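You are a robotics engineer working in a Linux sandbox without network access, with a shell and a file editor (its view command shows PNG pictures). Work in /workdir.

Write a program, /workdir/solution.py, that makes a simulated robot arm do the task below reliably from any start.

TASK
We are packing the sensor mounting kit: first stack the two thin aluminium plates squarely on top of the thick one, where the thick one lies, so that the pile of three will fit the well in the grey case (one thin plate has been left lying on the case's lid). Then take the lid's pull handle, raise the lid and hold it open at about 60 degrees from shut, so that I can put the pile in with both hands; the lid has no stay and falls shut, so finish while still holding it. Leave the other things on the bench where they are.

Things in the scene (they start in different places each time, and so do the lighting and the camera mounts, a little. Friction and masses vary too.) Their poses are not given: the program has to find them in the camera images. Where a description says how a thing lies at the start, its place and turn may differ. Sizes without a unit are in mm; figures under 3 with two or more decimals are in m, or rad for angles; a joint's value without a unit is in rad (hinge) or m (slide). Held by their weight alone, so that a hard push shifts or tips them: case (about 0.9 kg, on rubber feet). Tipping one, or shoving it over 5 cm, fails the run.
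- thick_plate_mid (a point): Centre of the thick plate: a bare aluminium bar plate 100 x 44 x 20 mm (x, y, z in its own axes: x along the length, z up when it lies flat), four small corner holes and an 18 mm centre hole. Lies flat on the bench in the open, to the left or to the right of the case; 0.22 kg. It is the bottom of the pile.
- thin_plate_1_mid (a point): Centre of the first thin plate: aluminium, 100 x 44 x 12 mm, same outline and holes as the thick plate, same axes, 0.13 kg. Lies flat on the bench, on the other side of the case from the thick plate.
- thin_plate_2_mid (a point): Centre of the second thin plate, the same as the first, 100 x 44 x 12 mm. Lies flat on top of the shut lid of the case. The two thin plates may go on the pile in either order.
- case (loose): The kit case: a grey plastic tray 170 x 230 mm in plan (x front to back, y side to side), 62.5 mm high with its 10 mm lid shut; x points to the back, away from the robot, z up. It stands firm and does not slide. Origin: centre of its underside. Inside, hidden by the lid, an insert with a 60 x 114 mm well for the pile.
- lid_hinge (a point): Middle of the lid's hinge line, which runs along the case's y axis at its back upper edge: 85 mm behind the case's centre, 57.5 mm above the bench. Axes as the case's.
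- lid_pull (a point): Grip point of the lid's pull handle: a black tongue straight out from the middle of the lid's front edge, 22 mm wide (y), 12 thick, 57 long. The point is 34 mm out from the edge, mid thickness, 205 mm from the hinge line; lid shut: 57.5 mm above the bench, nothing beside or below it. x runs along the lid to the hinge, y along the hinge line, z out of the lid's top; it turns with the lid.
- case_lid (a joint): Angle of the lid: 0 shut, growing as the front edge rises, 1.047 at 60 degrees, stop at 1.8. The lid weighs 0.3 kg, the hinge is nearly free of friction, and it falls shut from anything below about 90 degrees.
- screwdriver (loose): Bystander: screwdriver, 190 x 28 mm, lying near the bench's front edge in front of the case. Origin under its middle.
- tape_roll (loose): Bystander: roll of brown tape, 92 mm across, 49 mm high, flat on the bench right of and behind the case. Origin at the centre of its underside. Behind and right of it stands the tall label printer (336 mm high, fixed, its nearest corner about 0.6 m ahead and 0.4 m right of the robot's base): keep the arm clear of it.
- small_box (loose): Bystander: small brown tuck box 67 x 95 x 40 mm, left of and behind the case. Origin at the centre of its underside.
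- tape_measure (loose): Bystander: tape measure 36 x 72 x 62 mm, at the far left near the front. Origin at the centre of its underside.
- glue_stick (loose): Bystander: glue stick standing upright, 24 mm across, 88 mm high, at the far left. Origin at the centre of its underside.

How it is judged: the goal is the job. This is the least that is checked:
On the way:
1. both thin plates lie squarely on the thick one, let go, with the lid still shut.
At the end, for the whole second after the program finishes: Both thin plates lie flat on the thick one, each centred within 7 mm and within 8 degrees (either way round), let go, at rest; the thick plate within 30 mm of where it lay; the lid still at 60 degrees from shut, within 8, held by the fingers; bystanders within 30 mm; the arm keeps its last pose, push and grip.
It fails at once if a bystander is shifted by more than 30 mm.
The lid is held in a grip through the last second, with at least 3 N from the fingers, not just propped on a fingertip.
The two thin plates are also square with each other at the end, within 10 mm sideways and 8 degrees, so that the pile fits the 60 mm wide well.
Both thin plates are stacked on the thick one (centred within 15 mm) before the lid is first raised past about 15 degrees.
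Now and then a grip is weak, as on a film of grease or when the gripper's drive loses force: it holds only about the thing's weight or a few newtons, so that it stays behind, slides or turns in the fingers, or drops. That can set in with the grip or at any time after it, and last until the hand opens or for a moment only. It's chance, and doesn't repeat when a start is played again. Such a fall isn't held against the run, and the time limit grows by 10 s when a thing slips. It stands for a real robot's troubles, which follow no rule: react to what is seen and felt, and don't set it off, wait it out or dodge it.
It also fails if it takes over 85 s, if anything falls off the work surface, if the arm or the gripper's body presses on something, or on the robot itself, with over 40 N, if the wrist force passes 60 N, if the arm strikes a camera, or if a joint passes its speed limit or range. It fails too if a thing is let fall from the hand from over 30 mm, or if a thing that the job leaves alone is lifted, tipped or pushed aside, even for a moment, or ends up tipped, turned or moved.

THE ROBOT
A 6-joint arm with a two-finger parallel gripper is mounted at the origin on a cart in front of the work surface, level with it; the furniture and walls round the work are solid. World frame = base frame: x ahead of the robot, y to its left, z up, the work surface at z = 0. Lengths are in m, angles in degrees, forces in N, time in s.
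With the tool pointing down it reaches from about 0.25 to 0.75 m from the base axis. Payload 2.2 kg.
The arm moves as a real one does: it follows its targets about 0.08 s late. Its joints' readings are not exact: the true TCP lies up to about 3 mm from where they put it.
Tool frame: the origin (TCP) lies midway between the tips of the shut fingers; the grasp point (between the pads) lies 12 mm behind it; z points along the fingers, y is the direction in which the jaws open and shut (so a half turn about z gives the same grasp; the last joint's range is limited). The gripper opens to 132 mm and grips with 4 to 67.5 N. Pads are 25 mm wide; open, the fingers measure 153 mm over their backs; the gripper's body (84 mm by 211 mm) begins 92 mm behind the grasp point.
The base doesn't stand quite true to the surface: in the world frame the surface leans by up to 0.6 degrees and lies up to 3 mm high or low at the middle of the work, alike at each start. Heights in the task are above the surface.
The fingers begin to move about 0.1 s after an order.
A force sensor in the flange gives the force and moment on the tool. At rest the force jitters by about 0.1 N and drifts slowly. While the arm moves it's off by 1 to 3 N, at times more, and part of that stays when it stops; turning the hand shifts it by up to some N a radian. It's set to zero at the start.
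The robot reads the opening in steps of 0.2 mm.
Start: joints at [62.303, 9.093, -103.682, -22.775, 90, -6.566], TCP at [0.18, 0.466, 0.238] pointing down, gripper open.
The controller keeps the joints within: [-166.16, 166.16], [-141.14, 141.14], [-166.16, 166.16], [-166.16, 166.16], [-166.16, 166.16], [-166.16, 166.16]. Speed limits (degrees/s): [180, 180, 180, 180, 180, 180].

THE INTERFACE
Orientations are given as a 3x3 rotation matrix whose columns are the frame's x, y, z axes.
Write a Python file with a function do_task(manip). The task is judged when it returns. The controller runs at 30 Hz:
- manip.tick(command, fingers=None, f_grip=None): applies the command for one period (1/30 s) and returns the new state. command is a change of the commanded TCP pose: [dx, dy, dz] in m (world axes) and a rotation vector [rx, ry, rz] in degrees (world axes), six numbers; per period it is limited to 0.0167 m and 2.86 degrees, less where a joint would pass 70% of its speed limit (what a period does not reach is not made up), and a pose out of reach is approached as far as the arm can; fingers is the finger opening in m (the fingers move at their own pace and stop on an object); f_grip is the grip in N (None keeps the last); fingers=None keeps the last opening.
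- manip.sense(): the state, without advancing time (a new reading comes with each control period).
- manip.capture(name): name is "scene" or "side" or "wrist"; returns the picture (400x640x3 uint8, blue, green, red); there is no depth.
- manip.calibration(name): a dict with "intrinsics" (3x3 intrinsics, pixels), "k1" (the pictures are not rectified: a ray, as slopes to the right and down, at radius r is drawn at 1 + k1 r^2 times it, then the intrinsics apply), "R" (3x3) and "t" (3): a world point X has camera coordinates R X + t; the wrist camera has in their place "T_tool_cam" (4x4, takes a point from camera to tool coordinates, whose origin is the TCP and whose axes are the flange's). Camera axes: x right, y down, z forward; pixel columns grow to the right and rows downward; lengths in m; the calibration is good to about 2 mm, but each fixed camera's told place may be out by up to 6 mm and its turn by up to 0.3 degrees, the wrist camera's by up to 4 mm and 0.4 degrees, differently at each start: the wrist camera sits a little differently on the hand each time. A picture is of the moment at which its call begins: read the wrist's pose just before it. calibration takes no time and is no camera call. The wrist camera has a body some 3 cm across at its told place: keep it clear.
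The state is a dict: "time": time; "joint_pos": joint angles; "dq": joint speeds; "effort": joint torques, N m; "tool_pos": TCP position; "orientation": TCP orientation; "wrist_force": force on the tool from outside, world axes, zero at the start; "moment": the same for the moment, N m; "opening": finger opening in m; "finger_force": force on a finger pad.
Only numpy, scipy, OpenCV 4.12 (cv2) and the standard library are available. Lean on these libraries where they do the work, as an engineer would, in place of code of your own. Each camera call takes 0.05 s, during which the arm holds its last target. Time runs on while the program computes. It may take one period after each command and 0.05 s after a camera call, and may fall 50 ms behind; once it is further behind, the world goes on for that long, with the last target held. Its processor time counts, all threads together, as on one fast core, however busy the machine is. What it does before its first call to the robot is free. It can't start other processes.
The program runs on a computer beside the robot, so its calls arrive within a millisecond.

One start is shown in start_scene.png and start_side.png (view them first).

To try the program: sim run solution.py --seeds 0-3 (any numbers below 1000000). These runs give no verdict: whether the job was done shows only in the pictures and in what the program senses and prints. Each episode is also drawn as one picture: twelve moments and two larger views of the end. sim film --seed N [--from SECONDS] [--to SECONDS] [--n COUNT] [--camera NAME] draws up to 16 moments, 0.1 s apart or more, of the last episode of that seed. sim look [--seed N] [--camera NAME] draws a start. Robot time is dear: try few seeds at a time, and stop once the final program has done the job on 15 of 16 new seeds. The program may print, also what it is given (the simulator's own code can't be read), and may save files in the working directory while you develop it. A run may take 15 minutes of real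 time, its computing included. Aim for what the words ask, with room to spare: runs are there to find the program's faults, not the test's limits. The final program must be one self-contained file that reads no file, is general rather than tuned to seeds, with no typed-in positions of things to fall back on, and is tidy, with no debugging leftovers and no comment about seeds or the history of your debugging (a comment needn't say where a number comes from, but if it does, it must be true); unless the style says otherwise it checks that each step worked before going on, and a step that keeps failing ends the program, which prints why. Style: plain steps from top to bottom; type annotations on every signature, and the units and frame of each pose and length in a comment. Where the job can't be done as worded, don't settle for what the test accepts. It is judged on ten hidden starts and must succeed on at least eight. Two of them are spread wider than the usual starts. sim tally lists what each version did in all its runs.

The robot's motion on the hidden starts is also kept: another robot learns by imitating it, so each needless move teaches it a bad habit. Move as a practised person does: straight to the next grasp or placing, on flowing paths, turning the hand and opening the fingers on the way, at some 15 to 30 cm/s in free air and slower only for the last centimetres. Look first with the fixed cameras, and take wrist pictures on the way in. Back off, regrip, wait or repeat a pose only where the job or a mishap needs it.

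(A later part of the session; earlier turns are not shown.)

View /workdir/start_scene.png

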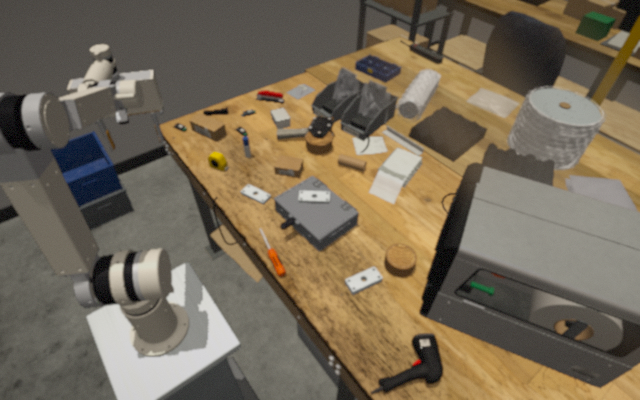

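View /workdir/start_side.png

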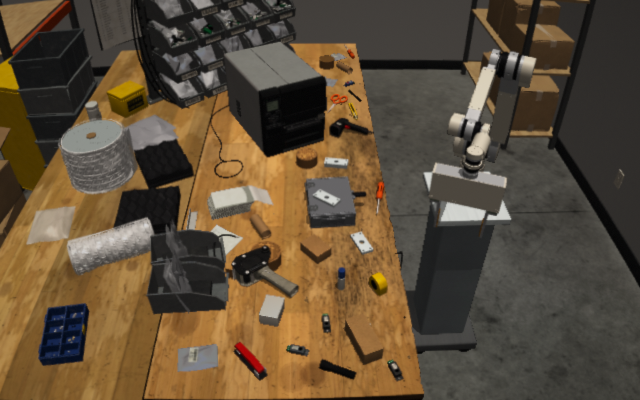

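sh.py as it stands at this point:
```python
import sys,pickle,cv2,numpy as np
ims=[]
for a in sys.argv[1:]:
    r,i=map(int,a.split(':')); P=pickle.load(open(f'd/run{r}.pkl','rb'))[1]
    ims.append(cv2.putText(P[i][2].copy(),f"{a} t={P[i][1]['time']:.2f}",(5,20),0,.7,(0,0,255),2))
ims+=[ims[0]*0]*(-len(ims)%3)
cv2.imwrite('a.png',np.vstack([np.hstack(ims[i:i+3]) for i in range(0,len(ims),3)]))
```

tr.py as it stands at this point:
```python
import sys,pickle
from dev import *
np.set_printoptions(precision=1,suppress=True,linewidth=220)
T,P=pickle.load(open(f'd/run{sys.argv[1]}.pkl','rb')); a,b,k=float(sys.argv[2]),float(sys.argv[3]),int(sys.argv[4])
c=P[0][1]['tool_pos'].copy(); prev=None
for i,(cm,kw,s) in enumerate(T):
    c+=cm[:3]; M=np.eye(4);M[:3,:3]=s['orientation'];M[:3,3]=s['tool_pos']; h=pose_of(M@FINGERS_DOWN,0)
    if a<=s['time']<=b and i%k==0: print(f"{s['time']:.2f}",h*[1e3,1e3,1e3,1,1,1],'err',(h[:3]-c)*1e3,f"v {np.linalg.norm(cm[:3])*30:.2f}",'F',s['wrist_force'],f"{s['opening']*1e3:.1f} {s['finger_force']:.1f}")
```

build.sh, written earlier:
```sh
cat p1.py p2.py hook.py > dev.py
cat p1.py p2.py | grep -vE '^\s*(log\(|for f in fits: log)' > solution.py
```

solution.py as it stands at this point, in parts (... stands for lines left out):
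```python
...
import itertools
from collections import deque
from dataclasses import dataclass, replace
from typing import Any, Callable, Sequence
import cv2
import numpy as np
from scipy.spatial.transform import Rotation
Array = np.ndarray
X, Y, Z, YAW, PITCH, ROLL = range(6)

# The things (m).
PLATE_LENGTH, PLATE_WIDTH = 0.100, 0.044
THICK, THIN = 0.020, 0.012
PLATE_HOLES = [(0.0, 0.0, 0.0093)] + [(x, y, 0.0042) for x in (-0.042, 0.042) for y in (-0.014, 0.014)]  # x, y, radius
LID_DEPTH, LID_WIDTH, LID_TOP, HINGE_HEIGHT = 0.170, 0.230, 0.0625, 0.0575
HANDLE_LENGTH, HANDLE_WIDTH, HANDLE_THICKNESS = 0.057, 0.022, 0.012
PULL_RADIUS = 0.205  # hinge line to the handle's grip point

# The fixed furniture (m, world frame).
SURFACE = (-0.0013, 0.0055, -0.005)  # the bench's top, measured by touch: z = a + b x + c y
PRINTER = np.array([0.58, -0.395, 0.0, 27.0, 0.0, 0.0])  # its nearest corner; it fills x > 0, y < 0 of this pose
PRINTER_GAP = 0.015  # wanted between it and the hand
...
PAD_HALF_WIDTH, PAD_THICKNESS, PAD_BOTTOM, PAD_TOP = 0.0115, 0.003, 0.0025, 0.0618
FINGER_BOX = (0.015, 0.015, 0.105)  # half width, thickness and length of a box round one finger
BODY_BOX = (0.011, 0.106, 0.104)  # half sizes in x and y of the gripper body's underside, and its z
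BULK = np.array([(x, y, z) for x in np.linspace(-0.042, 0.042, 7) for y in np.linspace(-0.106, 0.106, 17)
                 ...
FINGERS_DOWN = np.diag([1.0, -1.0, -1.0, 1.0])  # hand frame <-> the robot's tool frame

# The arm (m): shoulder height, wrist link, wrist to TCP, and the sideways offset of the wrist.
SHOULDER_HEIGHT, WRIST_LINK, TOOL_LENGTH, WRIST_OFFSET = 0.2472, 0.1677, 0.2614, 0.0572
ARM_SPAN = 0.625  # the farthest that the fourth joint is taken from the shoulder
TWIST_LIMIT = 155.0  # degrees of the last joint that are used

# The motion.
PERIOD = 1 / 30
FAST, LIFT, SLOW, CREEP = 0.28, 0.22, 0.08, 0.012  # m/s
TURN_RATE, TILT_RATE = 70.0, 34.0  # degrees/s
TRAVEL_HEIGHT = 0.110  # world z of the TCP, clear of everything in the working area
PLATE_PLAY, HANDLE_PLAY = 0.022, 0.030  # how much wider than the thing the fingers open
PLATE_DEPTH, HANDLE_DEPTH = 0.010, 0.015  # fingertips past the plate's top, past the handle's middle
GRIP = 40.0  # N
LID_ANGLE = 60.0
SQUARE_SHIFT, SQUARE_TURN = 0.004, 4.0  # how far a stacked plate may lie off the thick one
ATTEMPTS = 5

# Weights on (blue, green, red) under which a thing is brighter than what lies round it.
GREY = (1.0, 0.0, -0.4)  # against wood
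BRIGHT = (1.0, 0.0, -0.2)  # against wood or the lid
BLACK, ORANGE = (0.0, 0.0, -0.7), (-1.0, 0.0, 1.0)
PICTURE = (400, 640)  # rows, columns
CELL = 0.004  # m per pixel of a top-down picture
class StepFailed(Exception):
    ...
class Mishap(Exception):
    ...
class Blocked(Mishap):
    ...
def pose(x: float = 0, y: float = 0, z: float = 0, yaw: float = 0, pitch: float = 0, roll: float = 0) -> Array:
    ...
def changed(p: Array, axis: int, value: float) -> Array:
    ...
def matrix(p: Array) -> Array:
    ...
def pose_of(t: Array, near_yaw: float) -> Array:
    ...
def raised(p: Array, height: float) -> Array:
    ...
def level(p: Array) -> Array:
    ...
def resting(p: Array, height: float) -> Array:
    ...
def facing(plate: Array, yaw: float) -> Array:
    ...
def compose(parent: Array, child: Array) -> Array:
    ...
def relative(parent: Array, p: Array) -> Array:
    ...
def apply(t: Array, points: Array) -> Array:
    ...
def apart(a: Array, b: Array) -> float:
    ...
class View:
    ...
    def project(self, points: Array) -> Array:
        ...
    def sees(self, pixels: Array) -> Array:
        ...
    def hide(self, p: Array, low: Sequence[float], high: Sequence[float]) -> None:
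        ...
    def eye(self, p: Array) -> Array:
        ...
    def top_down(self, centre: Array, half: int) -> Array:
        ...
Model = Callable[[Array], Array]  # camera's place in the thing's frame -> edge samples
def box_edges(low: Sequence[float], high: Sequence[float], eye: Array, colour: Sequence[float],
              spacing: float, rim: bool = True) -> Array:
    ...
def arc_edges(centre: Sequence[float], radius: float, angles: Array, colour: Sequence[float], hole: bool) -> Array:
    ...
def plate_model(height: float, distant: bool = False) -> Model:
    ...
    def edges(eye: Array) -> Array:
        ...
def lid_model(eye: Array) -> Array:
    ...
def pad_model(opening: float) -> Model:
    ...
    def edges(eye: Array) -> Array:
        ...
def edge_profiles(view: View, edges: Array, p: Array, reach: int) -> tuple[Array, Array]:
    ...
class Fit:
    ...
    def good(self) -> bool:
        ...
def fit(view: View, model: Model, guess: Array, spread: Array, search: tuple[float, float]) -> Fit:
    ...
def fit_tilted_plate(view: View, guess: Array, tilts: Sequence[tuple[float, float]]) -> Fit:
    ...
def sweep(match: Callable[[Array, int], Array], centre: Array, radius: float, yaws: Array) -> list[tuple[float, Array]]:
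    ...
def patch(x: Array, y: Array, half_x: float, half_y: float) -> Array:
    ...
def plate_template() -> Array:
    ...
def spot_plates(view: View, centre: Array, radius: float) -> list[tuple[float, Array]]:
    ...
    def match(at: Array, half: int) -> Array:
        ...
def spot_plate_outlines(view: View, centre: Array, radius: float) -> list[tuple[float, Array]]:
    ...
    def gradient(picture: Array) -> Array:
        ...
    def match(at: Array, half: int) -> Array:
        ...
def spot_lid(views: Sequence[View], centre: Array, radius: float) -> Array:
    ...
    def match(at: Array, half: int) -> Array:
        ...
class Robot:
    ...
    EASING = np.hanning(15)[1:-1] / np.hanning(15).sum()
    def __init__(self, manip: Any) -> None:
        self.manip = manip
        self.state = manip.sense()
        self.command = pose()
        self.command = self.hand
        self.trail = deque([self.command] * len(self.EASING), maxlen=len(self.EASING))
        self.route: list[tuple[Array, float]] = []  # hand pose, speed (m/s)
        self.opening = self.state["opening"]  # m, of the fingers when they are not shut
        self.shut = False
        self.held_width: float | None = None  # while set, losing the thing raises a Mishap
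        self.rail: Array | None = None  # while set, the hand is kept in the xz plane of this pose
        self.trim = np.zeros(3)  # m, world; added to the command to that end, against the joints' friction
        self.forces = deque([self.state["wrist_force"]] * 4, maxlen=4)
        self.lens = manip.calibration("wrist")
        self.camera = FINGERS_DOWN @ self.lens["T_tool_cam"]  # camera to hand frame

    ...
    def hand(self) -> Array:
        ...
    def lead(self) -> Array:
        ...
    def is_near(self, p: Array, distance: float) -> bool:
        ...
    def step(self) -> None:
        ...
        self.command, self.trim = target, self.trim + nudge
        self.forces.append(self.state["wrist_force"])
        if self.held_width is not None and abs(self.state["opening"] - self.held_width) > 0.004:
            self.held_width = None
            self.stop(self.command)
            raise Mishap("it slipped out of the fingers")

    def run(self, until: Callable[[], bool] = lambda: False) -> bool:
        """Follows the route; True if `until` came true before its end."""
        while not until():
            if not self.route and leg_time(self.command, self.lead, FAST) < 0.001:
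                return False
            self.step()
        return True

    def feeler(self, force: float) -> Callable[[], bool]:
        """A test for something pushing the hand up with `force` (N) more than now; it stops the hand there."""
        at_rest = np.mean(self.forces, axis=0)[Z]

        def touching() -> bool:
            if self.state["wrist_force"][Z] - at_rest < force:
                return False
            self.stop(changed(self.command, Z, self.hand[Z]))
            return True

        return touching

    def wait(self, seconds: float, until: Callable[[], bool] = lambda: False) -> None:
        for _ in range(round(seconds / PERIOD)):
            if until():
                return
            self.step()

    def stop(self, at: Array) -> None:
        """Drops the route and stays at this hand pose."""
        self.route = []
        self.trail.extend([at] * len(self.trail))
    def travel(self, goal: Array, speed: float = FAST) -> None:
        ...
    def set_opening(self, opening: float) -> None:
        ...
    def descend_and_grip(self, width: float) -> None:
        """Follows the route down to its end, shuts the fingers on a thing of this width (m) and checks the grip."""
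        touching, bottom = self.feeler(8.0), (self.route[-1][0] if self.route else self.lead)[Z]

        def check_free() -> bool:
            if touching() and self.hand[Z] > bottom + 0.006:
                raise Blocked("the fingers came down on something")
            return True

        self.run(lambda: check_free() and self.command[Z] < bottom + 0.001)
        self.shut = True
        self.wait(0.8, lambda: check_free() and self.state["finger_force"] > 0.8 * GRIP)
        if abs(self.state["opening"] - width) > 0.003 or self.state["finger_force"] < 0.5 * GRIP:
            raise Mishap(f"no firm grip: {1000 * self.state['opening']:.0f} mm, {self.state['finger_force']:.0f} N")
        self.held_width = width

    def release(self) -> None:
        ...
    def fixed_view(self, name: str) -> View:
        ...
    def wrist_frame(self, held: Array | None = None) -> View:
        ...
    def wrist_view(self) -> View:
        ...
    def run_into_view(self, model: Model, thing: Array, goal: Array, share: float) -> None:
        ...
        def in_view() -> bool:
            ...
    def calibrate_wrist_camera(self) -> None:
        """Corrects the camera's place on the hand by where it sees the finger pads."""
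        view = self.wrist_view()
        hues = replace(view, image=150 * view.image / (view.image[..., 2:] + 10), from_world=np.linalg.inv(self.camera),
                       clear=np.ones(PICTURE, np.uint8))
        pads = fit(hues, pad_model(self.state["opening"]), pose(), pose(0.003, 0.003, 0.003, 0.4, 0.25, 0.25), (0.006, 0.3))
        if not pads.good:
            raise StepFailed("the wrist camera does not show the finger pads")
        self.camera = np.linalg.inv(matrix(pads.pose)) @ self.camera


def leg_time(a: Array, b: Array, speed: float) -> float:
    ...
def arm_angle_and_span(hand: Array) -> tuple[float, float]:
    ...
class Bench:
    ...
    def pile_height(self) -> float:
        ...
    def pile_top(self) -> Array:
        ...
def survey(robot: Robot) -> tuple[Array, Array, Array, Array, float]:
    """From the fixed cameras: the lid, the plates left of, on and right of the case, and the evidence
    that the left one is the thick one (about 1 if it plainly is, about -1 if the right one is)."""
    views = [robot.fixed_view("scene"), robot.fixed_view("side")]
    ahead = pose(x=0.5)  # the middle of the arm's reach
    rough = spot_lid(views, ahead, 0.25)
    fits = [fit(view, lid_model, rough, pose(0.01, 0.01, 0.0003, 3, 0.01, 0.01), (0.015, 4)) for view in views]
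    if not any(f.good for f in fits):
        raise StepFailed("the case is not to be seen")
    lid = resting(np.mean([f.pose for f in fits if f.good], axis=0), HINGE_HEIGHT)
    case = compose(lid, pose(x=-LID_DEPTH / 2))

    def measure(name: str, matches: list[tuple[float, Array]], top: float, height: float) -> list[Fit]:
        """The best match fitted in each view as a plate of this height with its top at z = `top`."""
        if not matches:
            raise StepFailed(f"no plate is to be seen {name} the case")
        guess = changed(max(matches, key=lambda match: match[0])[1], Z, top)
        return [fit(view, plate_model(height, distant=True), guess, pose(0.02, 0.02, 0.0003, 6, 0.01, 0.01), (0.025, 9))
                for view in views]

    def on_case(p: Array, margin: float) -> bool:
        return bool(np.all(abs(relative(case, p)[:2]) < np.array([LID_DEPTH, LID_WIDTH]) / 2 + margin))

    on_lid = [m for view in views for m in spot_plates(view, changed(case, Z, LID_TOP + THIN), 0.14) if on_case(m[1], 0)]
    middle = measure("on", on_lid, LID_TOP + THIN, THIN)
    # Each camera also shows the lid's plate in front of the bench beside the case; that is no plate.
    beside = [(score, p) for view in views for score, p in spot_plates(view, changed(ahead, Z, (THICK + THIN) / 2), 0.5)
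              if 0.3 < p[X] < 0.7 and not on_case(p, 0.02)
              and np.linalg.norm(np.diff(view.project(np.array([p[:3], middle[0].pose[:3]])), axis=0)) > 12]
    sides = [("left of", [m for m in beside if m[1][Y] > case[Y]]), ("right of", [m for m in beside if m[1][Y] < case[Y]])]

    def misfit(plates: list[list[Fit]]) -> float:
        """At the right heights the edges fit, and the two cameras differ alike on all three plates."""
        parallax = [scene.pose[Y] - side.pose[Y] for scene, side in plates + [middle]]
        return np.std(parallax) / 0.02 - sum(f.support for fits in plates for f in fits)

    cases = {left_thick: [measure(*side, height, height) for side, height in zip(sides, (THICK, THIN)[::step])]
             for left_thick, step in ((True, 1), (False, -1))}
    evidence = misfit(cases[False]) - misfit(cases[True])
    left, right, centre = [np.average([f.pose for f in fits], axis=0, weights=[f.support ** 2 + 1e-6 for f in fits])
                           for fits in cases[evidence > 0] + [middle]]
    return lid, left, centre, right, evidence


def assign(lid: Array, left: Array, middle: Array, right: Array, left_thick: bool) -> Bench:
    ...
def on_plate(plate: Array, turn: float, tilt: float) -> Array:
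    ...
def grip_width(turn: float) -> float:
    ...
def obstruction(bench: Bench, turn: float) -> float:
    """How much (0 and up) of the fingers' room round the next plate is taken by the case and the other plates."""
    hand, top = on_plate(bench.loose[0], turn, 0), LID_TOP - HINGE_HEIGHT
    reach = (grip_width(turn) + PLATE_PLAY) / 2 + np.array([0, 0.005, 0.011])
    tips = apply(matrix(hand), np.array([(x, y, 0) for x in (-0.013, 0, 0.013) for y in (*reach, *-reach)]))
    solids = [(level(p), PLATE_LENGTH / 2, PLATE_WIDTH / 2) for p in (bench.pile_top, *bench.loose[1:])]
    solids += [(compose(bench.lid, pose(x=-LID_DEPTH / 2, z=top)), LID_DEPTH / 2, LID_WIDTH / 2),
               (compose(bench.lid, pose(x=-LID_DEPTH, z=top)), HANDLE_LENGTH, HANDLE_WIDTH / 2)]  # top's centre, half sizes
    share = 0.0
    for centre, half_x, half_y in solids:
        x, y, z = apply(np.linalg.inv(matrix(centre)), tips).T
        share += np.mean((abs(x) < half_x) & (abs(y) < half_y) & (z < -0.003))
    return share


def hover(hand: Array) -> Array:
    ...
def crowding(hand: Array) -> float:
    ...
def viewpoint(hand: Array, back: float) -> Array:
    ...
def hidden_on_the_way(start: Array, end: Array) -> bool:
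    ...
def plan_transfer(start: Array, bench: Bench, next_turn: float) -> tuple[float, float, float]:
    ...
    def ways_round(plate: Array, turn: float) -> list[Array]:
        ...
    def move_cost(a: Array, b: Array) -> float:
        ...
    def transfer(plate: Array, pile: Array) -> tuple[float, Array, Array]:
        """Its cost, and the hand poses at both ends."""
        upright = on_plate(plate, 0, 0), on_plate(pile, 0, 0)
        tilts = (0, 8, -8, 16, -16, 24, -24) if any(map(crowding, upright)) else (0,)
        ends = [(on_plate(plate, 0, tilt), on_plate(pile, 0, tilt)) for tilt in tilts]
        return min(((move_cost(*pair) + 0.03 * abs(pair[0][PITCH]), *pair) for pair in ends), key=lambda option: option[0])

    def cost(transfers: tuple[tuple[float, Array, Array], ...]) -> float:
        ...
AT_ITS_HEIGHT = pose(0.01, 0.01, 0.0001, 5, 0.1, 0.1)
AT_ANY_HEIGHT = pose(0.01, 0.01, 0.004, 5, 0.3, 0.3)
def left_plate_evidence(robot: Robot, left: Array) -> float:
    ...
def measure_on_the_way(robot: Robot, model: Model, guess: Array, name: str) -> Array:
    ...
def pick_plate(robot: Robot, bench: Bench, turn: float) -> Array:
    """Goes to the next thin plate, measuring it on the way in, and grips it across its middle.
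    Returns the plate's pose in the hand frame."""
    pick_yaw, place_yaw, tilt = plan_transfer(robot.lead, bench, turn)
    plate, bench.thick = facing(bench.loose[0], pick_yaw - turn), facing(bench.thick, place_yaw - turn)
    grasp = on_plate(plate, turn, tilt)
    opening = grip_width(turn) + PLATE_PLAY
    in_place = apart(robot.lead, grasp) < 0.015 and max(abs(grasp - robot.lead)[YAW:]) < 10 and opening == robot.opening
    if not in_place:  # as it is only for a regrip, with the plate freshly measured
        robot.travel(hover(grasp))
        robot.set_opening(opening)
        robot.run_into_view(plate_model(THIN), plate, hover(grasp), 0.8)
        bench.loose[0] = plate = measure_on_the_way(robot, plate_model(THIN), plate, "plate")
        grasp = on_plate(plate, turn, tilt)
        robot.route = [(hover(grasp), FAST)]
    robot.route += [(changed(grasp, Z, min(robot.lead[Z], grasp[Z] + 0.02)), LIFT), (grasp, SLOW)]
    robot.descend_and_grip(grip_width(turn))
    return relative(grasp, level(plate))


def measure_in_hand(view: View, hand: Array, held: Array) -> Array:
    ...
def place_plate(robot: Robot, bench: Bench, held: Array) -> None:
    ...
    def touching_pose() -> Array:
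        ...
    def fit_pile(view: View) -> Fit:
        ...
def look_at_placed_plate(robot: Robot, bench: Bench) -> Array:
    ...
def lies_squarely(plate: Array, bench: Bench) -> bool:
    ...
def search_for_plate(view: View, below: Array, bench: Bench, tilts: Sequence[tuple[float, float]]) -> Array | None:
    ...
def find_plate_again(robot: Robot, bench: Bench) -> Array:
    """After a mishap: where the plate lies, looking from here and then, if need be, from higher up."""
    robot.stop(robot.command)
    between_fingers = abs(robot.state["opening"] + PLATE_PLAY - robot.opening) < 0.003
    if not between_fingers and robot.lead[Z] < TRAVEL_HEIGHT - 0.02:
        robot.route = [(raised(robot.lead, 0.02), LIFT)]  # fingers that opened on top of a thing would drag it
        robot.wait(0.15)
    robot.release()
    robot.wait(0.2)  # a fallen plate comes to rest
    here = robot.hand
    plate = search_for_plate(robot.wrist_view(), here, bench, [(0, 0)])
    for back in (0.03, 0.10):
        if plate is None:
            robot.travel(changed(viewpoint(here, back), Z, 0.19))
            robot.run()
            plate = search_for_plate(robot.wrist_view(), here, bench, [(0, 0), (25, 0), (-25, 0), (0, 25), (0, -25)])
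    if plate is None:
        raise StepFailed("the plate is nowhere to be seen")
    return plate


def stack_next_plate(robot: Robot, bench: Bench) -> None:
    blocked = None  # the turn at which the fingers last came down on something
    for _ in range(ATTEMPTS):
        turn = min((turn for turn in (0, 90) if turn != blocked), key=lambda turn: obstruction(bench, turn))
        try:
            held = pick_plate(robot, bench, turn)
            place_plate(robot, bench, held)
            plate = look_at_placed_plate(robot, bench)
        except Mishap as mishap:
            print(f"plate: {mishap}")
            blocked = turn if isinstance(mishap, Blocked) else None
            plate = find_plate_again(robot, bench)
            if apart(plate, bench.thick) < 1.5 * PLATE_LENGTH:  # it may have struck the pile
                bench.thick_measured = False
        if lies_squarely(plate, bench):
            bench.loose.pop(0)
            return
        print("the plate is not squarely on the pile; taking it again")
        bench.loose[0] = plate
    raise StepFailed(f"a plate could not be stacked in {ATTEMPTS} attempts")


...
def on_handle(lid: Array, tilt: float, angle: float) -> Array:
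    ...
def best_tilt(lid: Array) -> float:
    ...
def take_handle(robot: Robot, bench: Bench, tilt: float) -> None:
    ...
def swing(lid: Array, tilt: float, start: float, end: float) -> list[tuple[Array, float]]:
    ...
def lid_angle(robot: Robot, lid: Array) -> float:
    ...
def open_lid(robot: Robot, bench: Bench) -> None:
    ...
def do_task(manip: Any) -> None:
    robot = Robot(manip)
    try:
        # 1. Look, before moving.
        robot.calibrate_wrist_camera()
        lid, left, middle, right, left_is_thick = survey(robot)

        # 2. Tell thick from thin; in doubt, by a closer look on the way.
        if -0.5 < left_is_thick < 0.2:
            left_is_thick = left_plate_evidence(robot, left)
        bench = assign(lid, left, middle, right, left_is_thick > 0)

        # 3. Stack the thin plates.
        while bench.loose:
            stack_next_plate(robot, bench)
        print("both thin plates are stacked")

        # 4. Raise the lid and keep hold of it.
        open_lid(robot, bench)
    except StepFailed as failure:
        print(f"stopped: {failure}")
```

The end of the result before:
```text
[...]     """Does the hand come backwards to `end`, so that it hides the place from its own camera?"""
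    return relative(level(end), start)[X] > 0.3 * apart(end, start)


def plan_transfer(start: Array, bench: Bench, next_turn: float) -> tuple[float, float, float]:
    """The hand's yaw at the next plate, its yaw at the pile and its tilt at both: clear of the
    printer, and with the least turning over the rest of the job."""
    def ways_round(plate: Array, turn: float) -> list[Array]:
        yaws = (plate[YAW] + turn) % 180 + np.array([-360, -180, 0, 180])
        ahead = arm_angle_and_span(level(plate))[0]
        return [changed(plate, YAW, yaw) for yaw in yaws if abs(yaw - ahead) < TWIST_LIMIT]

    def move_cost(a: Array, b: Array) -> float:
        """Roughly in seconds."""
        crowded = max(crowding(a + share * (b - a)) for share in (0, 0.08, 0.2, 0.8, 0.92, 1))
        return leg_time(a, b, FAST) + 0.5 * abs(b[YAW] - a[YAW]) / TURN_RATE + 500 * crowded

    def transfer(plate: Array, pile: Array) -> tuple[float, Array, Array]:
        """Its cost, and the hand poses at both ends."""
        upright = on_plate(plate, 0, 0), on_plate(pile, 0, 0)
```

```bash
cd /workdir; python3 - <<'E'
s=open('p1.py').read()
s=s.replace("HANDLE_LENGTH, HANDLE_WIDTH, HANDLE_THICKNESS = 0.057, 0.022, 0.012","HANDLE_LENGTH, HANDLE_WIDTH = 0.057, 0.022")
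s=s.replace("# The motion.","# The motion (lengths in m, angles in degrees).")
open('p1.py','w').write(s)
s=open('p2.py').read()
def rep(a,b):
    global s
    assert s.count(a)==1,a
    s=s.replace(a,b)
rep('''        self.command = pose()
        self.command = self.hand
''','''        self.command = pose()  # the commanded hand pose; the measured yaw is read nearest to its own
        self.command = self.hand
''')
rep('''lambda: False) -> bool:
        """Follows the route; True if `until` came true before its end."""
        while not until():
            if not self.route and leg_time(self.command, self.lead, FAST) < 0.001:
                return False
            self.step()
        return True
''','''lambda: False) -> None:
        """Follows the route to its end, or until `until` comes true."""
        while not until() and (self.route or leg_time(self.command, self.lead, FAST) > 0.001):
            self.step()
''')
rep('''        pads = fit(hues, pad_model(self.state["opening"]), pose(), pose(0.003, 0.003, 0.003, 0.4, 0.25, 0.25), (0.006, 0.3))
''','''        spread = pose(0.003, 0.003, 0.003, 0.4, 0.25, 0.25)
        pads = fit(hues, pad_model(self.state["opening"]), pose(), spread, (0.006, 0.3))
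''')
rep('''    on_lid = [m for view in views for m in spot_plates(view, changed(case, Z, LID_TOP + THIN), 0.14) if on_case(m[1], 0)]
''','''    on_lid = [(score, p) for view in views for score, p in spot_plates(view, changed(case, Z, LID_TOP + THIN), 0.14)
              if on_case(p, 0)]
''')
rep('''case[Y]]), ("right of",''','''case[Y]]),
             ("right of",''')
rep('''    solids = [(level(p)''','''    # Boxes standing on the bench: the centre of the top, and the half sizes (m).
    solids = [(level(p)''')
rep("HANDLE_WIDTH / 2)]  # top's centre, half sizes","HANDLE_WIDTH / 2)]")
rep('''        return min(((move_cost(*pair) + 0.03 * abs(pair[0][PITCH]), *pair) for pair in ends), key=lambda option: option[0])
''','''        options = [(move_cost(pick, place) + 0.03 * abs(pick[PITCH]), pick, place) for pick, place in ends]
        return min(options, key=lambda option: option[0])
''')
rep("robot.lead[Z] < TRAVEL_HEIGHT - 0.02:\n        robot.route = [(raised(robot.lead, 0.02)","robot.lead[Z] < bench.loose[0][Z] + 0.01:\n        robot.route = [(raised(robot.lead, 0.02)")
rep('''    if not in_place:  # as it is only for a regrip, with the plate freshly measured
''','''    if not in_place:  # only a regrip starts in place, and there the plate has just been measured
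''')
rep('''        if lies_squarely(plate, bench):
''','''        if lies_squarely(plate, bench):
            off = 1000 * apart(plate, bench.thick)
            print(f"{robot.state['time']:.1f} s: a thin plate lies on the pile, {off:.1f} mm off its centre")
''')
rep('''        print("both thin plates are stacked")
''','')
open('p2.py','w').write(s)
E
sh build.sh; awk 'length>120{print FILENAME": "FNR": "length}' solution.py; grep -E '^\s*(def|class) ' solution.py | awk '{print $2}' | cut -d'(' -f1 | sort | uniq -d; grep -n 'log(' solution.py; sed -n '/^# -* the plates/,$p' solution.py
```

```text
edges
match
# ---------------------------------------------------------------- the plates

# Spreads of a level thing whose place is roughly known. A picture on the move may be blurred, which
# makes a thing look nearer, so its height is measured only from a hand that is still or nearly so.
AT_ITS_HEIGHT = pose(0.01, 0.01, 0.0001, 5, 0.1, 0.1)
AT_ANY_HEIGHT = pose(0.01, 0.01, 0.004, 5, 0.3, 0.3)


def left_plate_evidence(robot: Robot, left: Array) -> float:
    """Goes over the left plate, which lies on the way to the case, and measures its height:
    1 if it is that of the thick plate, -1 if that of a thin one."""
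    left = resting(facing(left, robot.lead[YAW]), (THICK + THIN) / 2)
    robot.travel(hover(left))
    robot.set_opening(PLATE_WIDTH + PLATE_PLAY)
    robot.run()
    seen = fit(robot.wrist_view(), plate_model((THICK + THIN) / 2), left, AT_ANY_HEIGHT, (0.02, 8))
    if not seen.good:
        raise StepFailed("the wrist camera does not show the left plate")
    return 2 * (seen.pose[Z] - left[Z]) / (THICK - THIN)


def measure_on_the_way(robot: Robot, model: Model, guess: Array, name: str) -> Array:
    """A thing's pose from a wrist picture now; if that is too blurred, from one at the route's end."""
    for _ in range(2):
        seen = fit(robot.wrist_view(), model, guess, AT_ITS_HEIGHT, (0.022, 8))
        if seen.good:
            return seen.pose
        robot.run()
    raise Mishap(f"the {name} is not where it was expected")


def pick_plate(robot: Robot, bench: Bench, turn: float) -> Array:
    """Goes to the next thin plate, measuring it on the way in, and grips it across its middle.
    Returns the plate's pose in the hand frame."""
    pick_yaw, place_yaw, tilt = plan_transfer(robot.lead, bench, turn)
    plate, bench.thick = facing(bench.loose[0], pick_yaw - turn), facing(bench.thick, place_yaw - turn)
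    grasp = on_plate(plate, turn, tilt)
    opening = grip_width(turn) + PLATE_PLAY
    in_place = apart(robot.lead, grasp) < 0.015 and max(abs(grasp - robot.lead)[YAW:]) < 10 and opening == robot.opening
    if not in_place:  # only a regrip starts in place, and there the plate has just been measured
        robot.travel(hover(grasp))
        robot.set_opening(opening)
        robot.run_into_view(plate_model(THIN), plate, hover(grasp), 0.8)
        bench.loose[0] = plate = measure_on_the_way(robot, plate_model(THIN), plate, "plate")
        grasp = on_plate(plate, turn, tilt)
        robot.route = [(hover(grasp), FAST)]
    robot.route += [(changed(grasp, Z, min(robot.lead[Z], grasp[Z] + 0.02)), LIFT), (grasp, SLOW)]
    robot.descend_and_grip(grip_width(turn))
    return relative(grasp, level(plate))


def measure_in_hand(view: View, hand: Array, held: Array) -> Array:
    """The held plate's pose in the hand frame; `held` is how it should lie."""
    guess = compose(hand, held)
    seen = fit(view, plate_model(THIN), guess, pose(0.004, 0.004, 0.002, 0.5, 3, 0.3), (0.008, 1))
    if not seen.good:  # it may have turned between the pads
        seen = fit_tilted_plate(view, guess, [(-30, 0), (-12, 0), (12, 0), (30, 0)])
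    if not seen.good:
        return held
    measured = relative(hand, seen.pose)
    if max(abs(measured - held)[PITCH:]) < 2.5:  # a tilt this small is the measurement's noise
        measured[PITCH:] = held[PITCH:]
    return measured


def place_plate(robot: Robot, bench: Bench, held: Array) -> None:
    """Carries the plate to the pile, measuring both on the way in, and sets it down by touch."""
    def touching_pose() -> Array:
        return compose(raised(bench.pile_top, THIN), relative(held, pose()))

    def fit_pile(view: View) -> Fit:
        past_plate = replace(view, clear=robot.wrist_frame(held).clear)
        seen = fit(past_plate, plate_model(bench.pile_height), bench.pile_top, AT_ITS_HEIGHT, (0.024, 9))
        return seen

    above = changed(touching_pose(), Z, TRAVEL_HEIGHT)
    robot.travel(above)
    if bench.thick_measured:
        robot.run(lambda: robot.is_near(above, 0.12))
        view = robot.wrist_view()
    else:
        pile = Fit(bench.pile_top, 0.0, 0.0)
        if not hidden_on_the_way(robot.lead, above):
            robot.run(lambda: robot.is_near(above, 0.16))
            view = robot.wrist_view()
            pile = fit_pile(view)
        if pile.support < 0.8 or pile.seen < 0.45:  # blurred or hidden: look while slowing down, from a little behind
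            lookout = raised(viewpoint(above, 0.035), 0.01)
            robot.travel(lookout)
            for distance in (0.006, 0.0):
                robot.run(lambda: robot.is_near(lookout, distance))
                view = robot.wrist_view()
                pile = fit_pile(view)
                if pile.support > 0.65:
                    break
        if not pile.good:
            raise StepFailed("the pile is not where it was expected")
        bench.thick, bench.thick_measured = resting(pile.pose, THICK), True
    held = measure_in_hand(view, robot.hand, held)

    down = touching_pose()
    robot.travel(changed(down, Z, TRAVEL_HEIGHT))
    robot.route += [(raised(down, 0.02), LIFT), (raised(down, 0.003), SLOW), (raised(down, -0.008), CREEP)]
    bump = robot.feeler(8.0)
    robot.run(lambda: bump() or robot.command[Z] < down[Z] + 0.004)
    robot.run(robot.feeler(3.0))
    robot.release()


def look_at_placed_plate(robot: Robot, bench: Bench) -> Array:
    """The pose of the plate that the fingers are letting go."""
    wanted = raised(bench.pile_top, THIN)
    seen = fit(robot.wrist_view(), plate_model(THIN), wanted, AT_ANY_HEIGHT, (0.012, 8))
    if not seen.good:
        raise Mishap("it is not to be seen on the pile")
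    return seen.pose


def lies_squarely(plate: Array, bench: Bench) -> bool:
    off = relative(raised(bench.pile_top, THIN), facing(plate, bench.thick[YAW]))
    return np.hypot(off[X], off[Y]) < SQUARE_SHIFT and abs(off[Z]) < THIN / 2 and max(abs(off[YAW:])) < SQUARE_TURN


def search_for_plate(view: View, below: Array, bench: Bench, tilts: Sequence[tuple[float, float]]) -> Array | None:
    """The pose of a plate near the pose `below` that is neither the pile nor still waiting its turn."""
    left_behind = fit(view, plate_model(THIN), bench.loose[0], AT_ANY_HEIGHT, (0.02, 10))
    if left_behind.support > 0.7 and left_behind.seen > 0.5:
        return left_behind.pose
    fits = [fit_tilted_plate(view, guess, tilts) for top in (THIN, bench.pile_height + THIN, LID_TOP + THIN)
            for _, guess in spot_plate_outlines(view, resting(below, top), 0.18)[:3]]
    plates: list[Array] = []  # one plate also fits, less well, at other heights along its line of sight
    for found in sorted(fits, key=lambda f: -f.support):
        pixels = view.project(np.array([p[:3] for p in (found.pose, *plates)]))
        if found.support > 0.55 and found.seen > 0.5 and all(np.linalg.norm(pixels[1:] - pixels[0], axis=1) > 25):
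            plates.append(found.pose)
    known = (bench.pile_top, *bench.loose[1:])
    strays = [p for p in plates if all(apart(p, other) > 0.02 or p[Z] > other[Z] + THIN / 2 for other in known)]
    return strays[0] if strays else None


def find_plate_again(robot: Robot, bench: Bench) -> Array:
    """After a mishap: where the plate lies, looking from here and then, if need be, from higher up."""
    robot.stop(robot.command)
    between_fingers = abs(robot.state["opening"] + PLATE_PLAY - robot.opening) < 0.003
    if not between_fingers and robot.lead[Z] < bench.loose[0][Z] + 0.01:
        robot.route = [(raised(robot.lead, 0.02), LIFT)]  # fingers that opened on top of a thing would drag it
        robot.wait(0.15)
    robot.release()
    robot.wait(0.2)  # a fallen plate comes to rest
    here = robot.hand
    plate = search_for_plate(robot.wrist_view(), here, bench, [(0, 0)])
    for back in (0.03, 0.10):
        if plate is None:
            robot.travel(changed(viewpoint(here, back), Z, 0.19))
            robot.run()
            plate = search_for_plate(robot.wrist_view(), here, bench, [(0, 0), (25, 0), (-25, 0), (0, 25), (0, -25)])
    if plate is None:
        raise StepFailed("the plate is nowhere to be seen")
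    return plate


def stack_next_plate(robot: Robot, bench: Bench) -> None:
    blocked = None  # the turn at which the fingers last came down on something
    for _ in range(ATTEMPTS):
        turn = min((turn for turn in (0, 90) if turn != blocked), key=lambda turn: obstruction(bench, turn))
        try:
            held = pick_plate(robot, bench, turn)
            place_plate(robot, bench, held)
            plate = look_at_placed_plate(robot, bench)
        except Mishap as mishap:
            print(f"plate: {mishap}")
            blocked = turn if isinstance(mishap, Blocked) else None
            plate = find_plate_again(robot, bench)
            if apart(plate, bench.thick) < 1.5 * PLATE_LENGTH:  # it may have struck the pile
                bench.thick_measured = False
        if lies_squarely(plate, bench):
            off = 1000 * apart(plate, bench.thick)
            print(f"{robot.state['time']:.1f} s: a thin plate lies on the pile, {off:.1f} mm off its centre")
            bench.loose.pop(0)
            return
        print("the plate is not squarely on the pile; taking it again")
        bench.loose[0] = plate
    raise StepFailed(f"a plate could not be stacked in {ATTEMPTS} attempts")


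# ---------------------------------------------------------------- the lid

def on_handle(lid: Array, tilt: float, angle: float) -> Array:
    """The hand pose on the handle of a lid open by `angle`; `tilt` is the hand's pitch on the shut lid."""
    pull = compose(changed(lid, PITCH, angle), pose(x=-PULL_RADIUS, pitch=tilt))
    return compose(pull, pose(z=-HANDLE_DEPTH))


def best_tilt(lid: Array) -> float:
    """The hand turns with the lid: the most upright start from which the open lid is well within reach."""
    for tilt in range(-16, -45, -1):
        if arm_angle_and_span(on_handle(lid, tilt, LID_ANGLE))[1] < ARM_SPAN:
            break
    return tilt


def take_handle(robot: Robot, bench: Bench, tilt: float) -> None:
    """Goes to the handle, measuring the lid on the way in, and grips it by its sides."""
    above = changed(on_handle(bench.lid, tilt, 0), Z, TRAVEL_HEIGHT)
    robot.travel(above, LIFT)
    robot.set_opening(HANDLE_WIDTH + HANDLE_PLAY)
    robot.run_into_view(lid_model, bench.lid, above, 0.65)
    bench.lid = level(measure_on_the_way(robot, lid_model, bench.lid, "shut lid"))
    grasp = on_handle(bench.lid, tilt, 0)
    robot.route = [(changed(grasp, Z, TRAVEL_HEIGHT), LIFT), (raised(grasp, 0.025), 2 * SLOW), (grasp, SLOW)]
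    robot.run(lambda: robot.command[Z] < TRAVEL_HEIGHT - 0.02)
    robot.rail = bench.lid
    robot.descend_and_grip(HANDLE_WIDTH)


def swing(lid: Array, tilt: float, start: float, end: float) -> list[tuple[Array, float]]:
    """The route along the handle's arc between two lid angles, slower where the elbow is folded or stretched."""
    angles = np.linspace(start, end, 21)[1:]
    return [(on_handle(lid, tilt, angle), np.interp(angle / LID_ANGLE, (0.1, 0.45, 0.7, 1), (0.075, 0.12, 0.12, 0.07)))
            for angle in angles]


def lid_angle(robot: Robot, lid: Array) -> float:
    """The open lid's angle from where its handle is: as the wrist camera sees it, else as the hand holds it."""
    spread = pose(0.01, 0.003, 0.01, 1, 1, 1)
    seen = fit(robot.wrist_view(), lid_model, changed(lid, PITCH, LID_ANGLE), spread, (0.012, 1))
    pull = compose(seen.pose, pose(x=-PULL_RADIUS)) if seen.good else compose(robot.hand, pose(z=HANDLE_DEPTH))
    x, _, z = relative(lid, pull)[:3]
    return float(np.degrees(np.arctan2(z, -x)))


def open_lid(robot: Robot, bench: Bench) -> None:
    tilt = best_tilt(bench.lid)
    for _ in range(ATTEMPTS):
        try:
            take_handle(robot, bench, tilt)
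            robot.route = swing(bench.lid, tilt, 0, LID_ANGLE)
            robot.run()
            robot.wait(0.2)
            angle = lid_angle(robot, bench.lid)
            robot.step()
            if abs(angle - LID_ANGLE) < 3 and robot.state["finger_force"] > 0.5 * GRIP:
                print(f"holding the lid at {angle:.1f} degrees with {robot.state['finger_force']:.0f} N")
                return
            robot.route = swing(bench.lid, tilt, LID_ANGLE, 0)
            robot.run(robot.feeler(10.0))
            raise Mishap("the grip was not sound, so the lid was lowered again")
        except Mishap as mishap:
            print(f"lid: {mishap}")
            robot.rail = None
            robot.release()
    raise StepFailed(f"the lid could not be held open in {ATTEMPTS} attempts")


# ---------------------------------------------------------------- the job

def do_task(manip: Any) -> None:
    robot = Robot(manip)
    try:
        # 1. Look, before moving.
        robot.calibrate_wrist_camera()
        lid, left, middle, right, left_is_thick = survey(robot)

        # 2. Tell thick from thin; in doubt, by a closer look on the way.
        if -0.5 < left_is_thick < 0.2:
            left_is_thick = left_plate_evidence(robot, left)
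        bench = assign(lid, left, middle, right, left_is_thick > 0)

        # 3. Stack the thin plates.
        while bench.loose:
            stack_next_plate(robot, bench)

        # 4. Raise the lid and keep hold of it.
        open_lid(robot, bench)
    except StepFailed as failure:
        print(f"stopped: {failure}")
```

```bash
cd /workdir; python3 - <<'E'
s=open('p2.py').read()
def rep(a,b):
    global s
    assert s.count(a)==1,a
    s=s.replace(a,b)
rep('''        seen = fit(past_plate, plate_model(bench.pile_height), bench.pile_top, AT_ITS_HEIGHT, (0.024, 9))
        log("pile", seen, seen.pose - bench.pile_top)
        return seen
''','''        return fit(past_plate, plate_model(bench.pile_height), bench.pile_top, AT_ITS_HEIGHT, (0.024, 9))
''')
rep('''    left_behind = fit(''','''    def is_stray(p: Array) -> bool:
        return all(apart(p, other) > 0.02 or p[Z] > other[Z] + THIN / 2 for other in (bench.pile_top, *bench.loose[1:]))

    left_behind = fit(''')
rep("left_behind.seen > 0.5:","left_behind.seen > 0.5 and is_stray(left_behind.pose):")
a=s.index("    known = (bench.pile_top"); b=s.index("def find_plate_again")
s=s[:a]+"    return next(filter(is_stray, plates), None)\n\n\n"+s[b:]
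s=s.replace("0.5 * GRIP","FIRM").replace("0.8 * GRIP","FIRM")
rep('''def open_lid(robot: Robot, bench: Bench) -> None:
''','''def open_lid(robot: Robot, bench: Bench) -> None:
    """Takes the handle and swings the lid up; returns once its angle and the grip are checked."""
''')
rep('''def stack_next_plate(robot: Robot, bench: Bench) -> None:
''','''def stack_next_plate(robot: Robot, bench: Bench) -> None:
    """Moves the next thin plate onto the pile; returns once it is seen to lie squarely there."""
''')
open('p2.py','w').write(s)
s=open('p1.py').read()
s=s.replace("GRIP = 40.0  # N","GRIP, FIRM = 40.0, 32.0  # N: the grip that is ordered, and the least that counts as sound")
open('p1.py','w').write(s)
E
sh build.sh; awk 'length>120' solution.py; sim run solution.py --seeds 100-107
```

```text
seed 100: ran (22.62 s, 0.72 s of it while the program computed)
  peaks (forces smoothed over 0.04 s; joint_speed as a share of its limit): {'wrist_N': 11.81, 'joint_speed': 0.5}
  printed:
    6.8 s: a thin plate lies on the pile, 1.4 mm off its centre
    15.3 s: a thin plate lies on the pile, 1.0 mm off its centre
    holding the lid at 59.6 degrees with 40 N
seed 101: ran (21.22 s, 0.57 s of it while the program computed)
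  peaks (forces smoothed over 0.04 s; joint_speed as a share of its limit): {'wrist_N': 7.57, 'joint_speed': 0.5}
  printed:
    6.8 s: a thin plate lies on the pile, 1.5 mm off its centre
    14.1 s: a thin plate lies on the pile, 1.1 mm off its centre
    holding the lid at 59.1 degrees with 40 N
seed 102: ran (23.4 s, 0.52 s of it while the program computed)
  peaks (forces smoothed over 0.04 s; joint_speed as a share of its limit): {'wrist_N': 7.54, 'joint_speed': 0.45}
  printed:
    plate: it slipped out of the fingers
    the plate is not squarely on the pile; taking it again
    8.7 s: a thin plate lies on the pile, 1.2 mm off its centre
    plate: it slipped out of the fingers
    the plate is not squarely on the pile; taking it again
    16.1 s: a thin plate lies on the pile, 1.2 mm off its centre
    holding the lid at 58.8 degrees with 40 N
seed 103: ran (19.0 s, 0.58 s of it while the program computed)
  peaks (forces smoothed over 0.04 s; joint_speed as a share of its limit): {'wrist_N': 10.28, 'joint_speed': 0.46}
  printed:
    7.5 s: a thin plate lies on the pile, 1.1 mm off its centre
    12.3 s: a thin plate lies on the pile, 1.0 mm off its centre
    holding the lid at 59.5 degrees with 40 N
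seed 104: ran (21.42 s, 0.3 s of it while the program computed)
  peaks (forces smoothed over 0.04 s; joint_speed as a share of its limit): {'wrist_N': 6.24, 'joint_speed': 0.54}
  printed:
    6.2 s: a thin plate lies on the pile, 2.0 mm off its centre
    14.5 s: a thin plate lies on the pile, 1.8 mm off its centre
    holding the lid at 59.4 degrees with 40 N
seed 105: ran (21.08 s, 0.28 s of it while the program computed)
  peaks (forces smoothed over 0.04 s; joint_speed as a share of its limit): {'wrist_N': 6.12, 'joint_speed': 0.51}
  printed:
    6.1 s: a thin plate lies on the pile, 2.1 mm off its centre
    14.1 s: a thin plate lies on the pile, 1.9 mm off its centre
    holding the lid at 59.2 degrees with 40 N
seed 106: ran (20.57 s, 0.12 s of it while the program computed)
  peaks (forces smoothed over 0.04 s; joint_speed as a share of its limit): {'wrist_N': 6.31, 'joint_speed': 0.43}
  printed:
    6.3 s: a thin plate lies on the pile, 1.4 mm off its centre
    13.6 s: a thin plate lies on the pile, 1.4 mm off its centre
    holding the lid at 58.9 degrees with 40 N
seed 107: ran (21.37 s, 0.44 s of it while the program computed)
  peaks (forces smoothed over 0.04 s; joint_speed as a share of its limit): {'wrist_N': 7.24, 'joint_speed': 0.55}
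  printed:
    6.6 s: a thin plate lies on the pile, 2.2 mm off its centre
    14.0 s: a thin plate lies on the pile, 1.3 mm off its centre
    holding the lid at 59.3 degrees with 40 N
seed 100 drawn, picture: /workdir/pics/film_72_100.png
seed 101 drawn, picture: /workdir/pics/film_72_101.png
seed 102 drawn, picture: /workdir/pics/film_72_102.png
seed 103 drawn, picture: /workdir/pics/film_72_103.png
seed 104 drawn, picture: /workdir/pics/film_72_104.png
seed 105 drawn, picture: /workdir/pics/film_72_105.png
seed 106 drawn, picture: /workdir/pics/film_72_106.png
seed 107 drawn, picture: /workdir/pics/film_72_107.png
8 run
```

```bash
cd /workdir; sim run solution.py --seeds 108-115 > r2.txt; grep -v picture r2.txt; python3 - <<'E'
import cv2,glob,numpy as np
F=[sorted(glob.glob(f'pics/film_*_{s}.png'))[-1] for s in range(100,116)]
I=[cv2.imread(f) for f in F]
t=[np.hstack([cv2.resize(i[675:,:600],(300,225),interpolation=cv2.INTER_AREA),cv2.resize(i[800:1010,820:1020],(214,225),interpolation=cv2.INTER_CUBIC)]) for i in I]
cv2.imwrite('a.png',np.vstack([np.hstack(t[i:i+4]) for i in range(0,16,4)]))
E
```

View /workdir/a.png

```text
seed 108: ran (7.47 s, 0.28 s of it while the program computed)
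  peaks (forces smoothed over 0.04 s; joint_speed as a share of its limit): {'wrist_N': 3.27, 'joint_speed': 0.33}
  printed:
    stopped: the pile is not where it was expected
seed 109: ran (22.3 s, 0.3 s of it while the program computed)
  peaks (forces smoothed over 0.04 s; joint_speed as a share of its limit): {'wrist_N': 7.13, 'joint_speed': 0.5}
  printed:
    plate: it slipped out of the fingers
    the plate is not squarely on the pile; taking it again
    7.8 s: a thin plate lies on the pile, 1.4 mm off its centre
    15.2 s: a thin plate lies on the pile, 1.3 mm off its centre
    holding the lid at 59.5 degrees with 40 N
seed 110: ran (23.15 s, 0.35 s of it while the program computed)
  peaks (forces smoothed over 0.04 s; joint_speed as a share of its limit): {'wrist_N': 10.79, 'joint_speed': 0.5}
  printed:
    7.4 s: a thin plate lies on the pile, 2.2 mm off its centre
    15.8 s: a thin plate lies on the pile, 1.8 mm off its centre
    holding the lid at 59.7 degrees with 40 N
seed 111: ran (24.27 s, 0.28 s of it while the program computed)
  peaks (forces smoothed over 0.04 s; joint_speed as a share of its limit): {'wrist_N': 12.85, 'joint_speed': 0.56}
  printed:
    7.7 s: a thin plate lies on the pile, 0.9 mm off its centre
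    16.2 s: a thin plate lies on the pile, 1.6 mm off its centre
    holding the lid at 60.8 degrees with 40 N
seed 112: ran (21.76 s, 0.16 s of it while the program computed)
  peaks (forces smoothed over 0.04 s; joint_speed as a share of its limit): {'wrist_N': 6.02, 'joint_speed': 0.48}
  printed:
    plate: it slipped out of the fingers
    the plate is not squarely on the pile; taking it again
    8.8 s: a thin plate lies on the pile, 1.0 mm off its centre
    14.4 s: a thin plate lies on the pile, 1.0 mm off its centre
    holding the lid at 59.1 degrees with 40 N
seed 113: ran (19.84 s, 0.16 s of it while the program computed)
  peaks (forces smoothed over 0.04 s; joint_speed as a share of its limit): {'wrist_N': 7.54, 'joint_speed': 0.54}
  printed:
    6.8 s: a thin plate lies on the pile, 1.5 mm off its centre
    12.6 s: a thin plate lies on the pile, 0.9 mm off its centre
    holding the lid at 59.9 degrees with 40 N
seed 114: ran (19.03 s, 0.18 s of it while the program computed)
  peaks (forces smoothed over 0.04 s; joint_speed as a share of its limit): {'wrist_N': 6.44, 'joint_speed': 0.53}
  printed:
    6.9 s: a thin plate lies on the pile, 1.1 mm off its centre
    12.1 s: a thin plate lies on the pile, 1.3 mm off its centre
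    holding the lid at 59.3 degrees with 40 N
seed 115: ran (21.77 s, 0.19 s of it while the program computed)
  peaks (forces smoothed over 0.04 s; joint_speed as a share of its limit): {'wrist_N': 6.89, 'joint_speed': 0.43}
  printed:
    6.0 s: a thin plate lies on the pile, 1.2 mm off its centre
    14.5 s: a thin plate lies on the pile, 1.5 mm off its centre
    holding the lid at 59.0 degrees with 40 N
8 run
```

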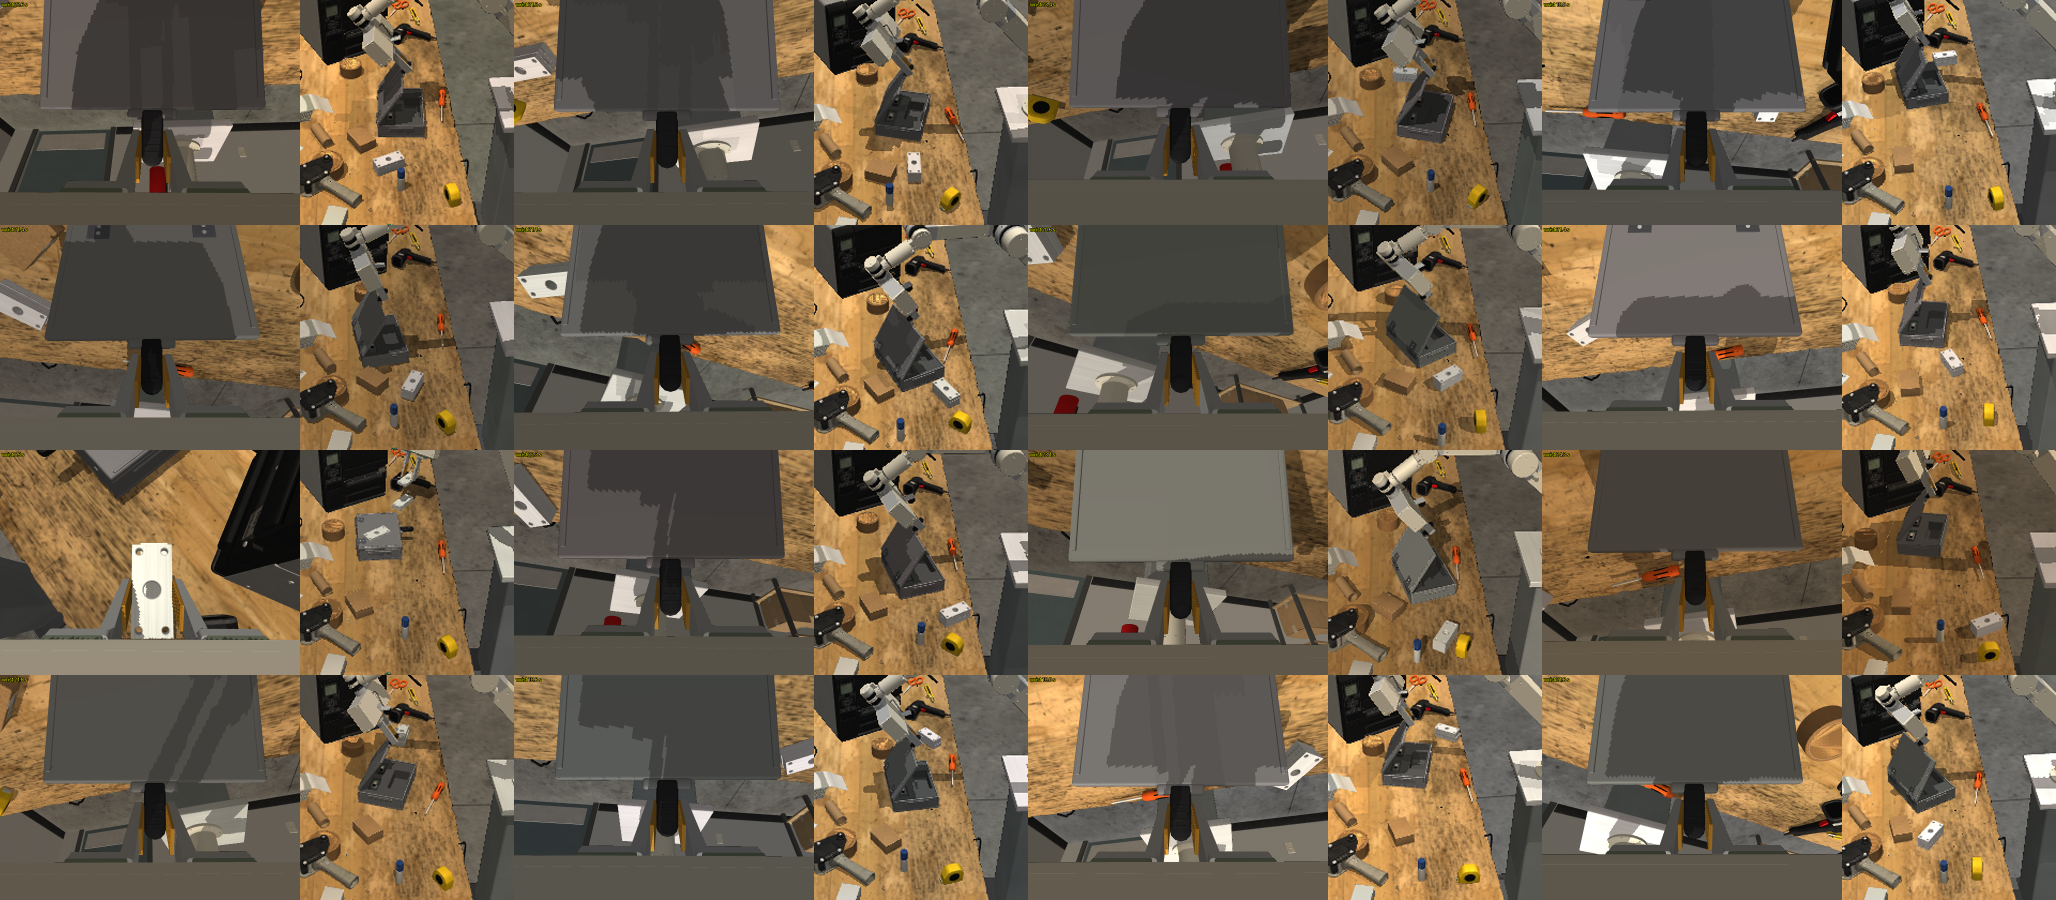

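```bash
cd /workdir; sim run dev.py --seeds 108 | grep -v picture; python3 sh.py 35:4 35:5; python3 tr.py 35 5.2 7 6
```

View /workdir/a.png

```text
seed 108: ran (7.41 s, 0.21 s of it while the program computed)
  peaks (forces smoothed over 0.04 s; joint_speed as a share of its limit): {'wrist_N': 3.45, 'joint_speed': 0.33}
  printed:
    0.31 survey [697.6 -64.8 60.4 2.0 0.0 0.0] [486.0 201.7 12.0 95.9 0.0 0.0] [618.1 -33.7 74.5 33.6 -0.0 0.0] [498.8 -330.6 20.0 51.6 -0.0 -0.0] -0.6940530988794373
    0.31 plan 96 52 -24.0 0
    2.04 plate [485.4 197.6 12.4 96.8 0.0 -0.0] sup 0.99 seen 0.80 [-0.6 -4.2 0.0 0.9 0.0 -0.0]
    stopped: the pile is not where it was expected
    saved 35
1 run
5.24 [ 478.6 -160.1  117.1   67.5  -24.3    0. ] err [-1.1 24.6  0.2] v 0.28 F [-0.8  0.  -1.5] 43.1 40.0
5.44 [ 478.  -216.   118.1   62.9  -24.3    0. ] err [-0.8 24.6  0.2] v 0.28 F [ 0.8 -1.8 -1.9] 43.1 40.0
5.64 [ 477.4 -272.   119.1   58.5  -24.3   -0. ] err [-0.6 24.6  0.2] v 0.28 F [ 2.6  0.1 -1.8] 43.1 40.0
5.84 [ 476.6 -326.6  120.    54.2  -24.2   -0.1] err [-0.7 18.7  0.2] v 0.18 F [ 1.2 -1.2 -1.4] 43.1 40.0
```

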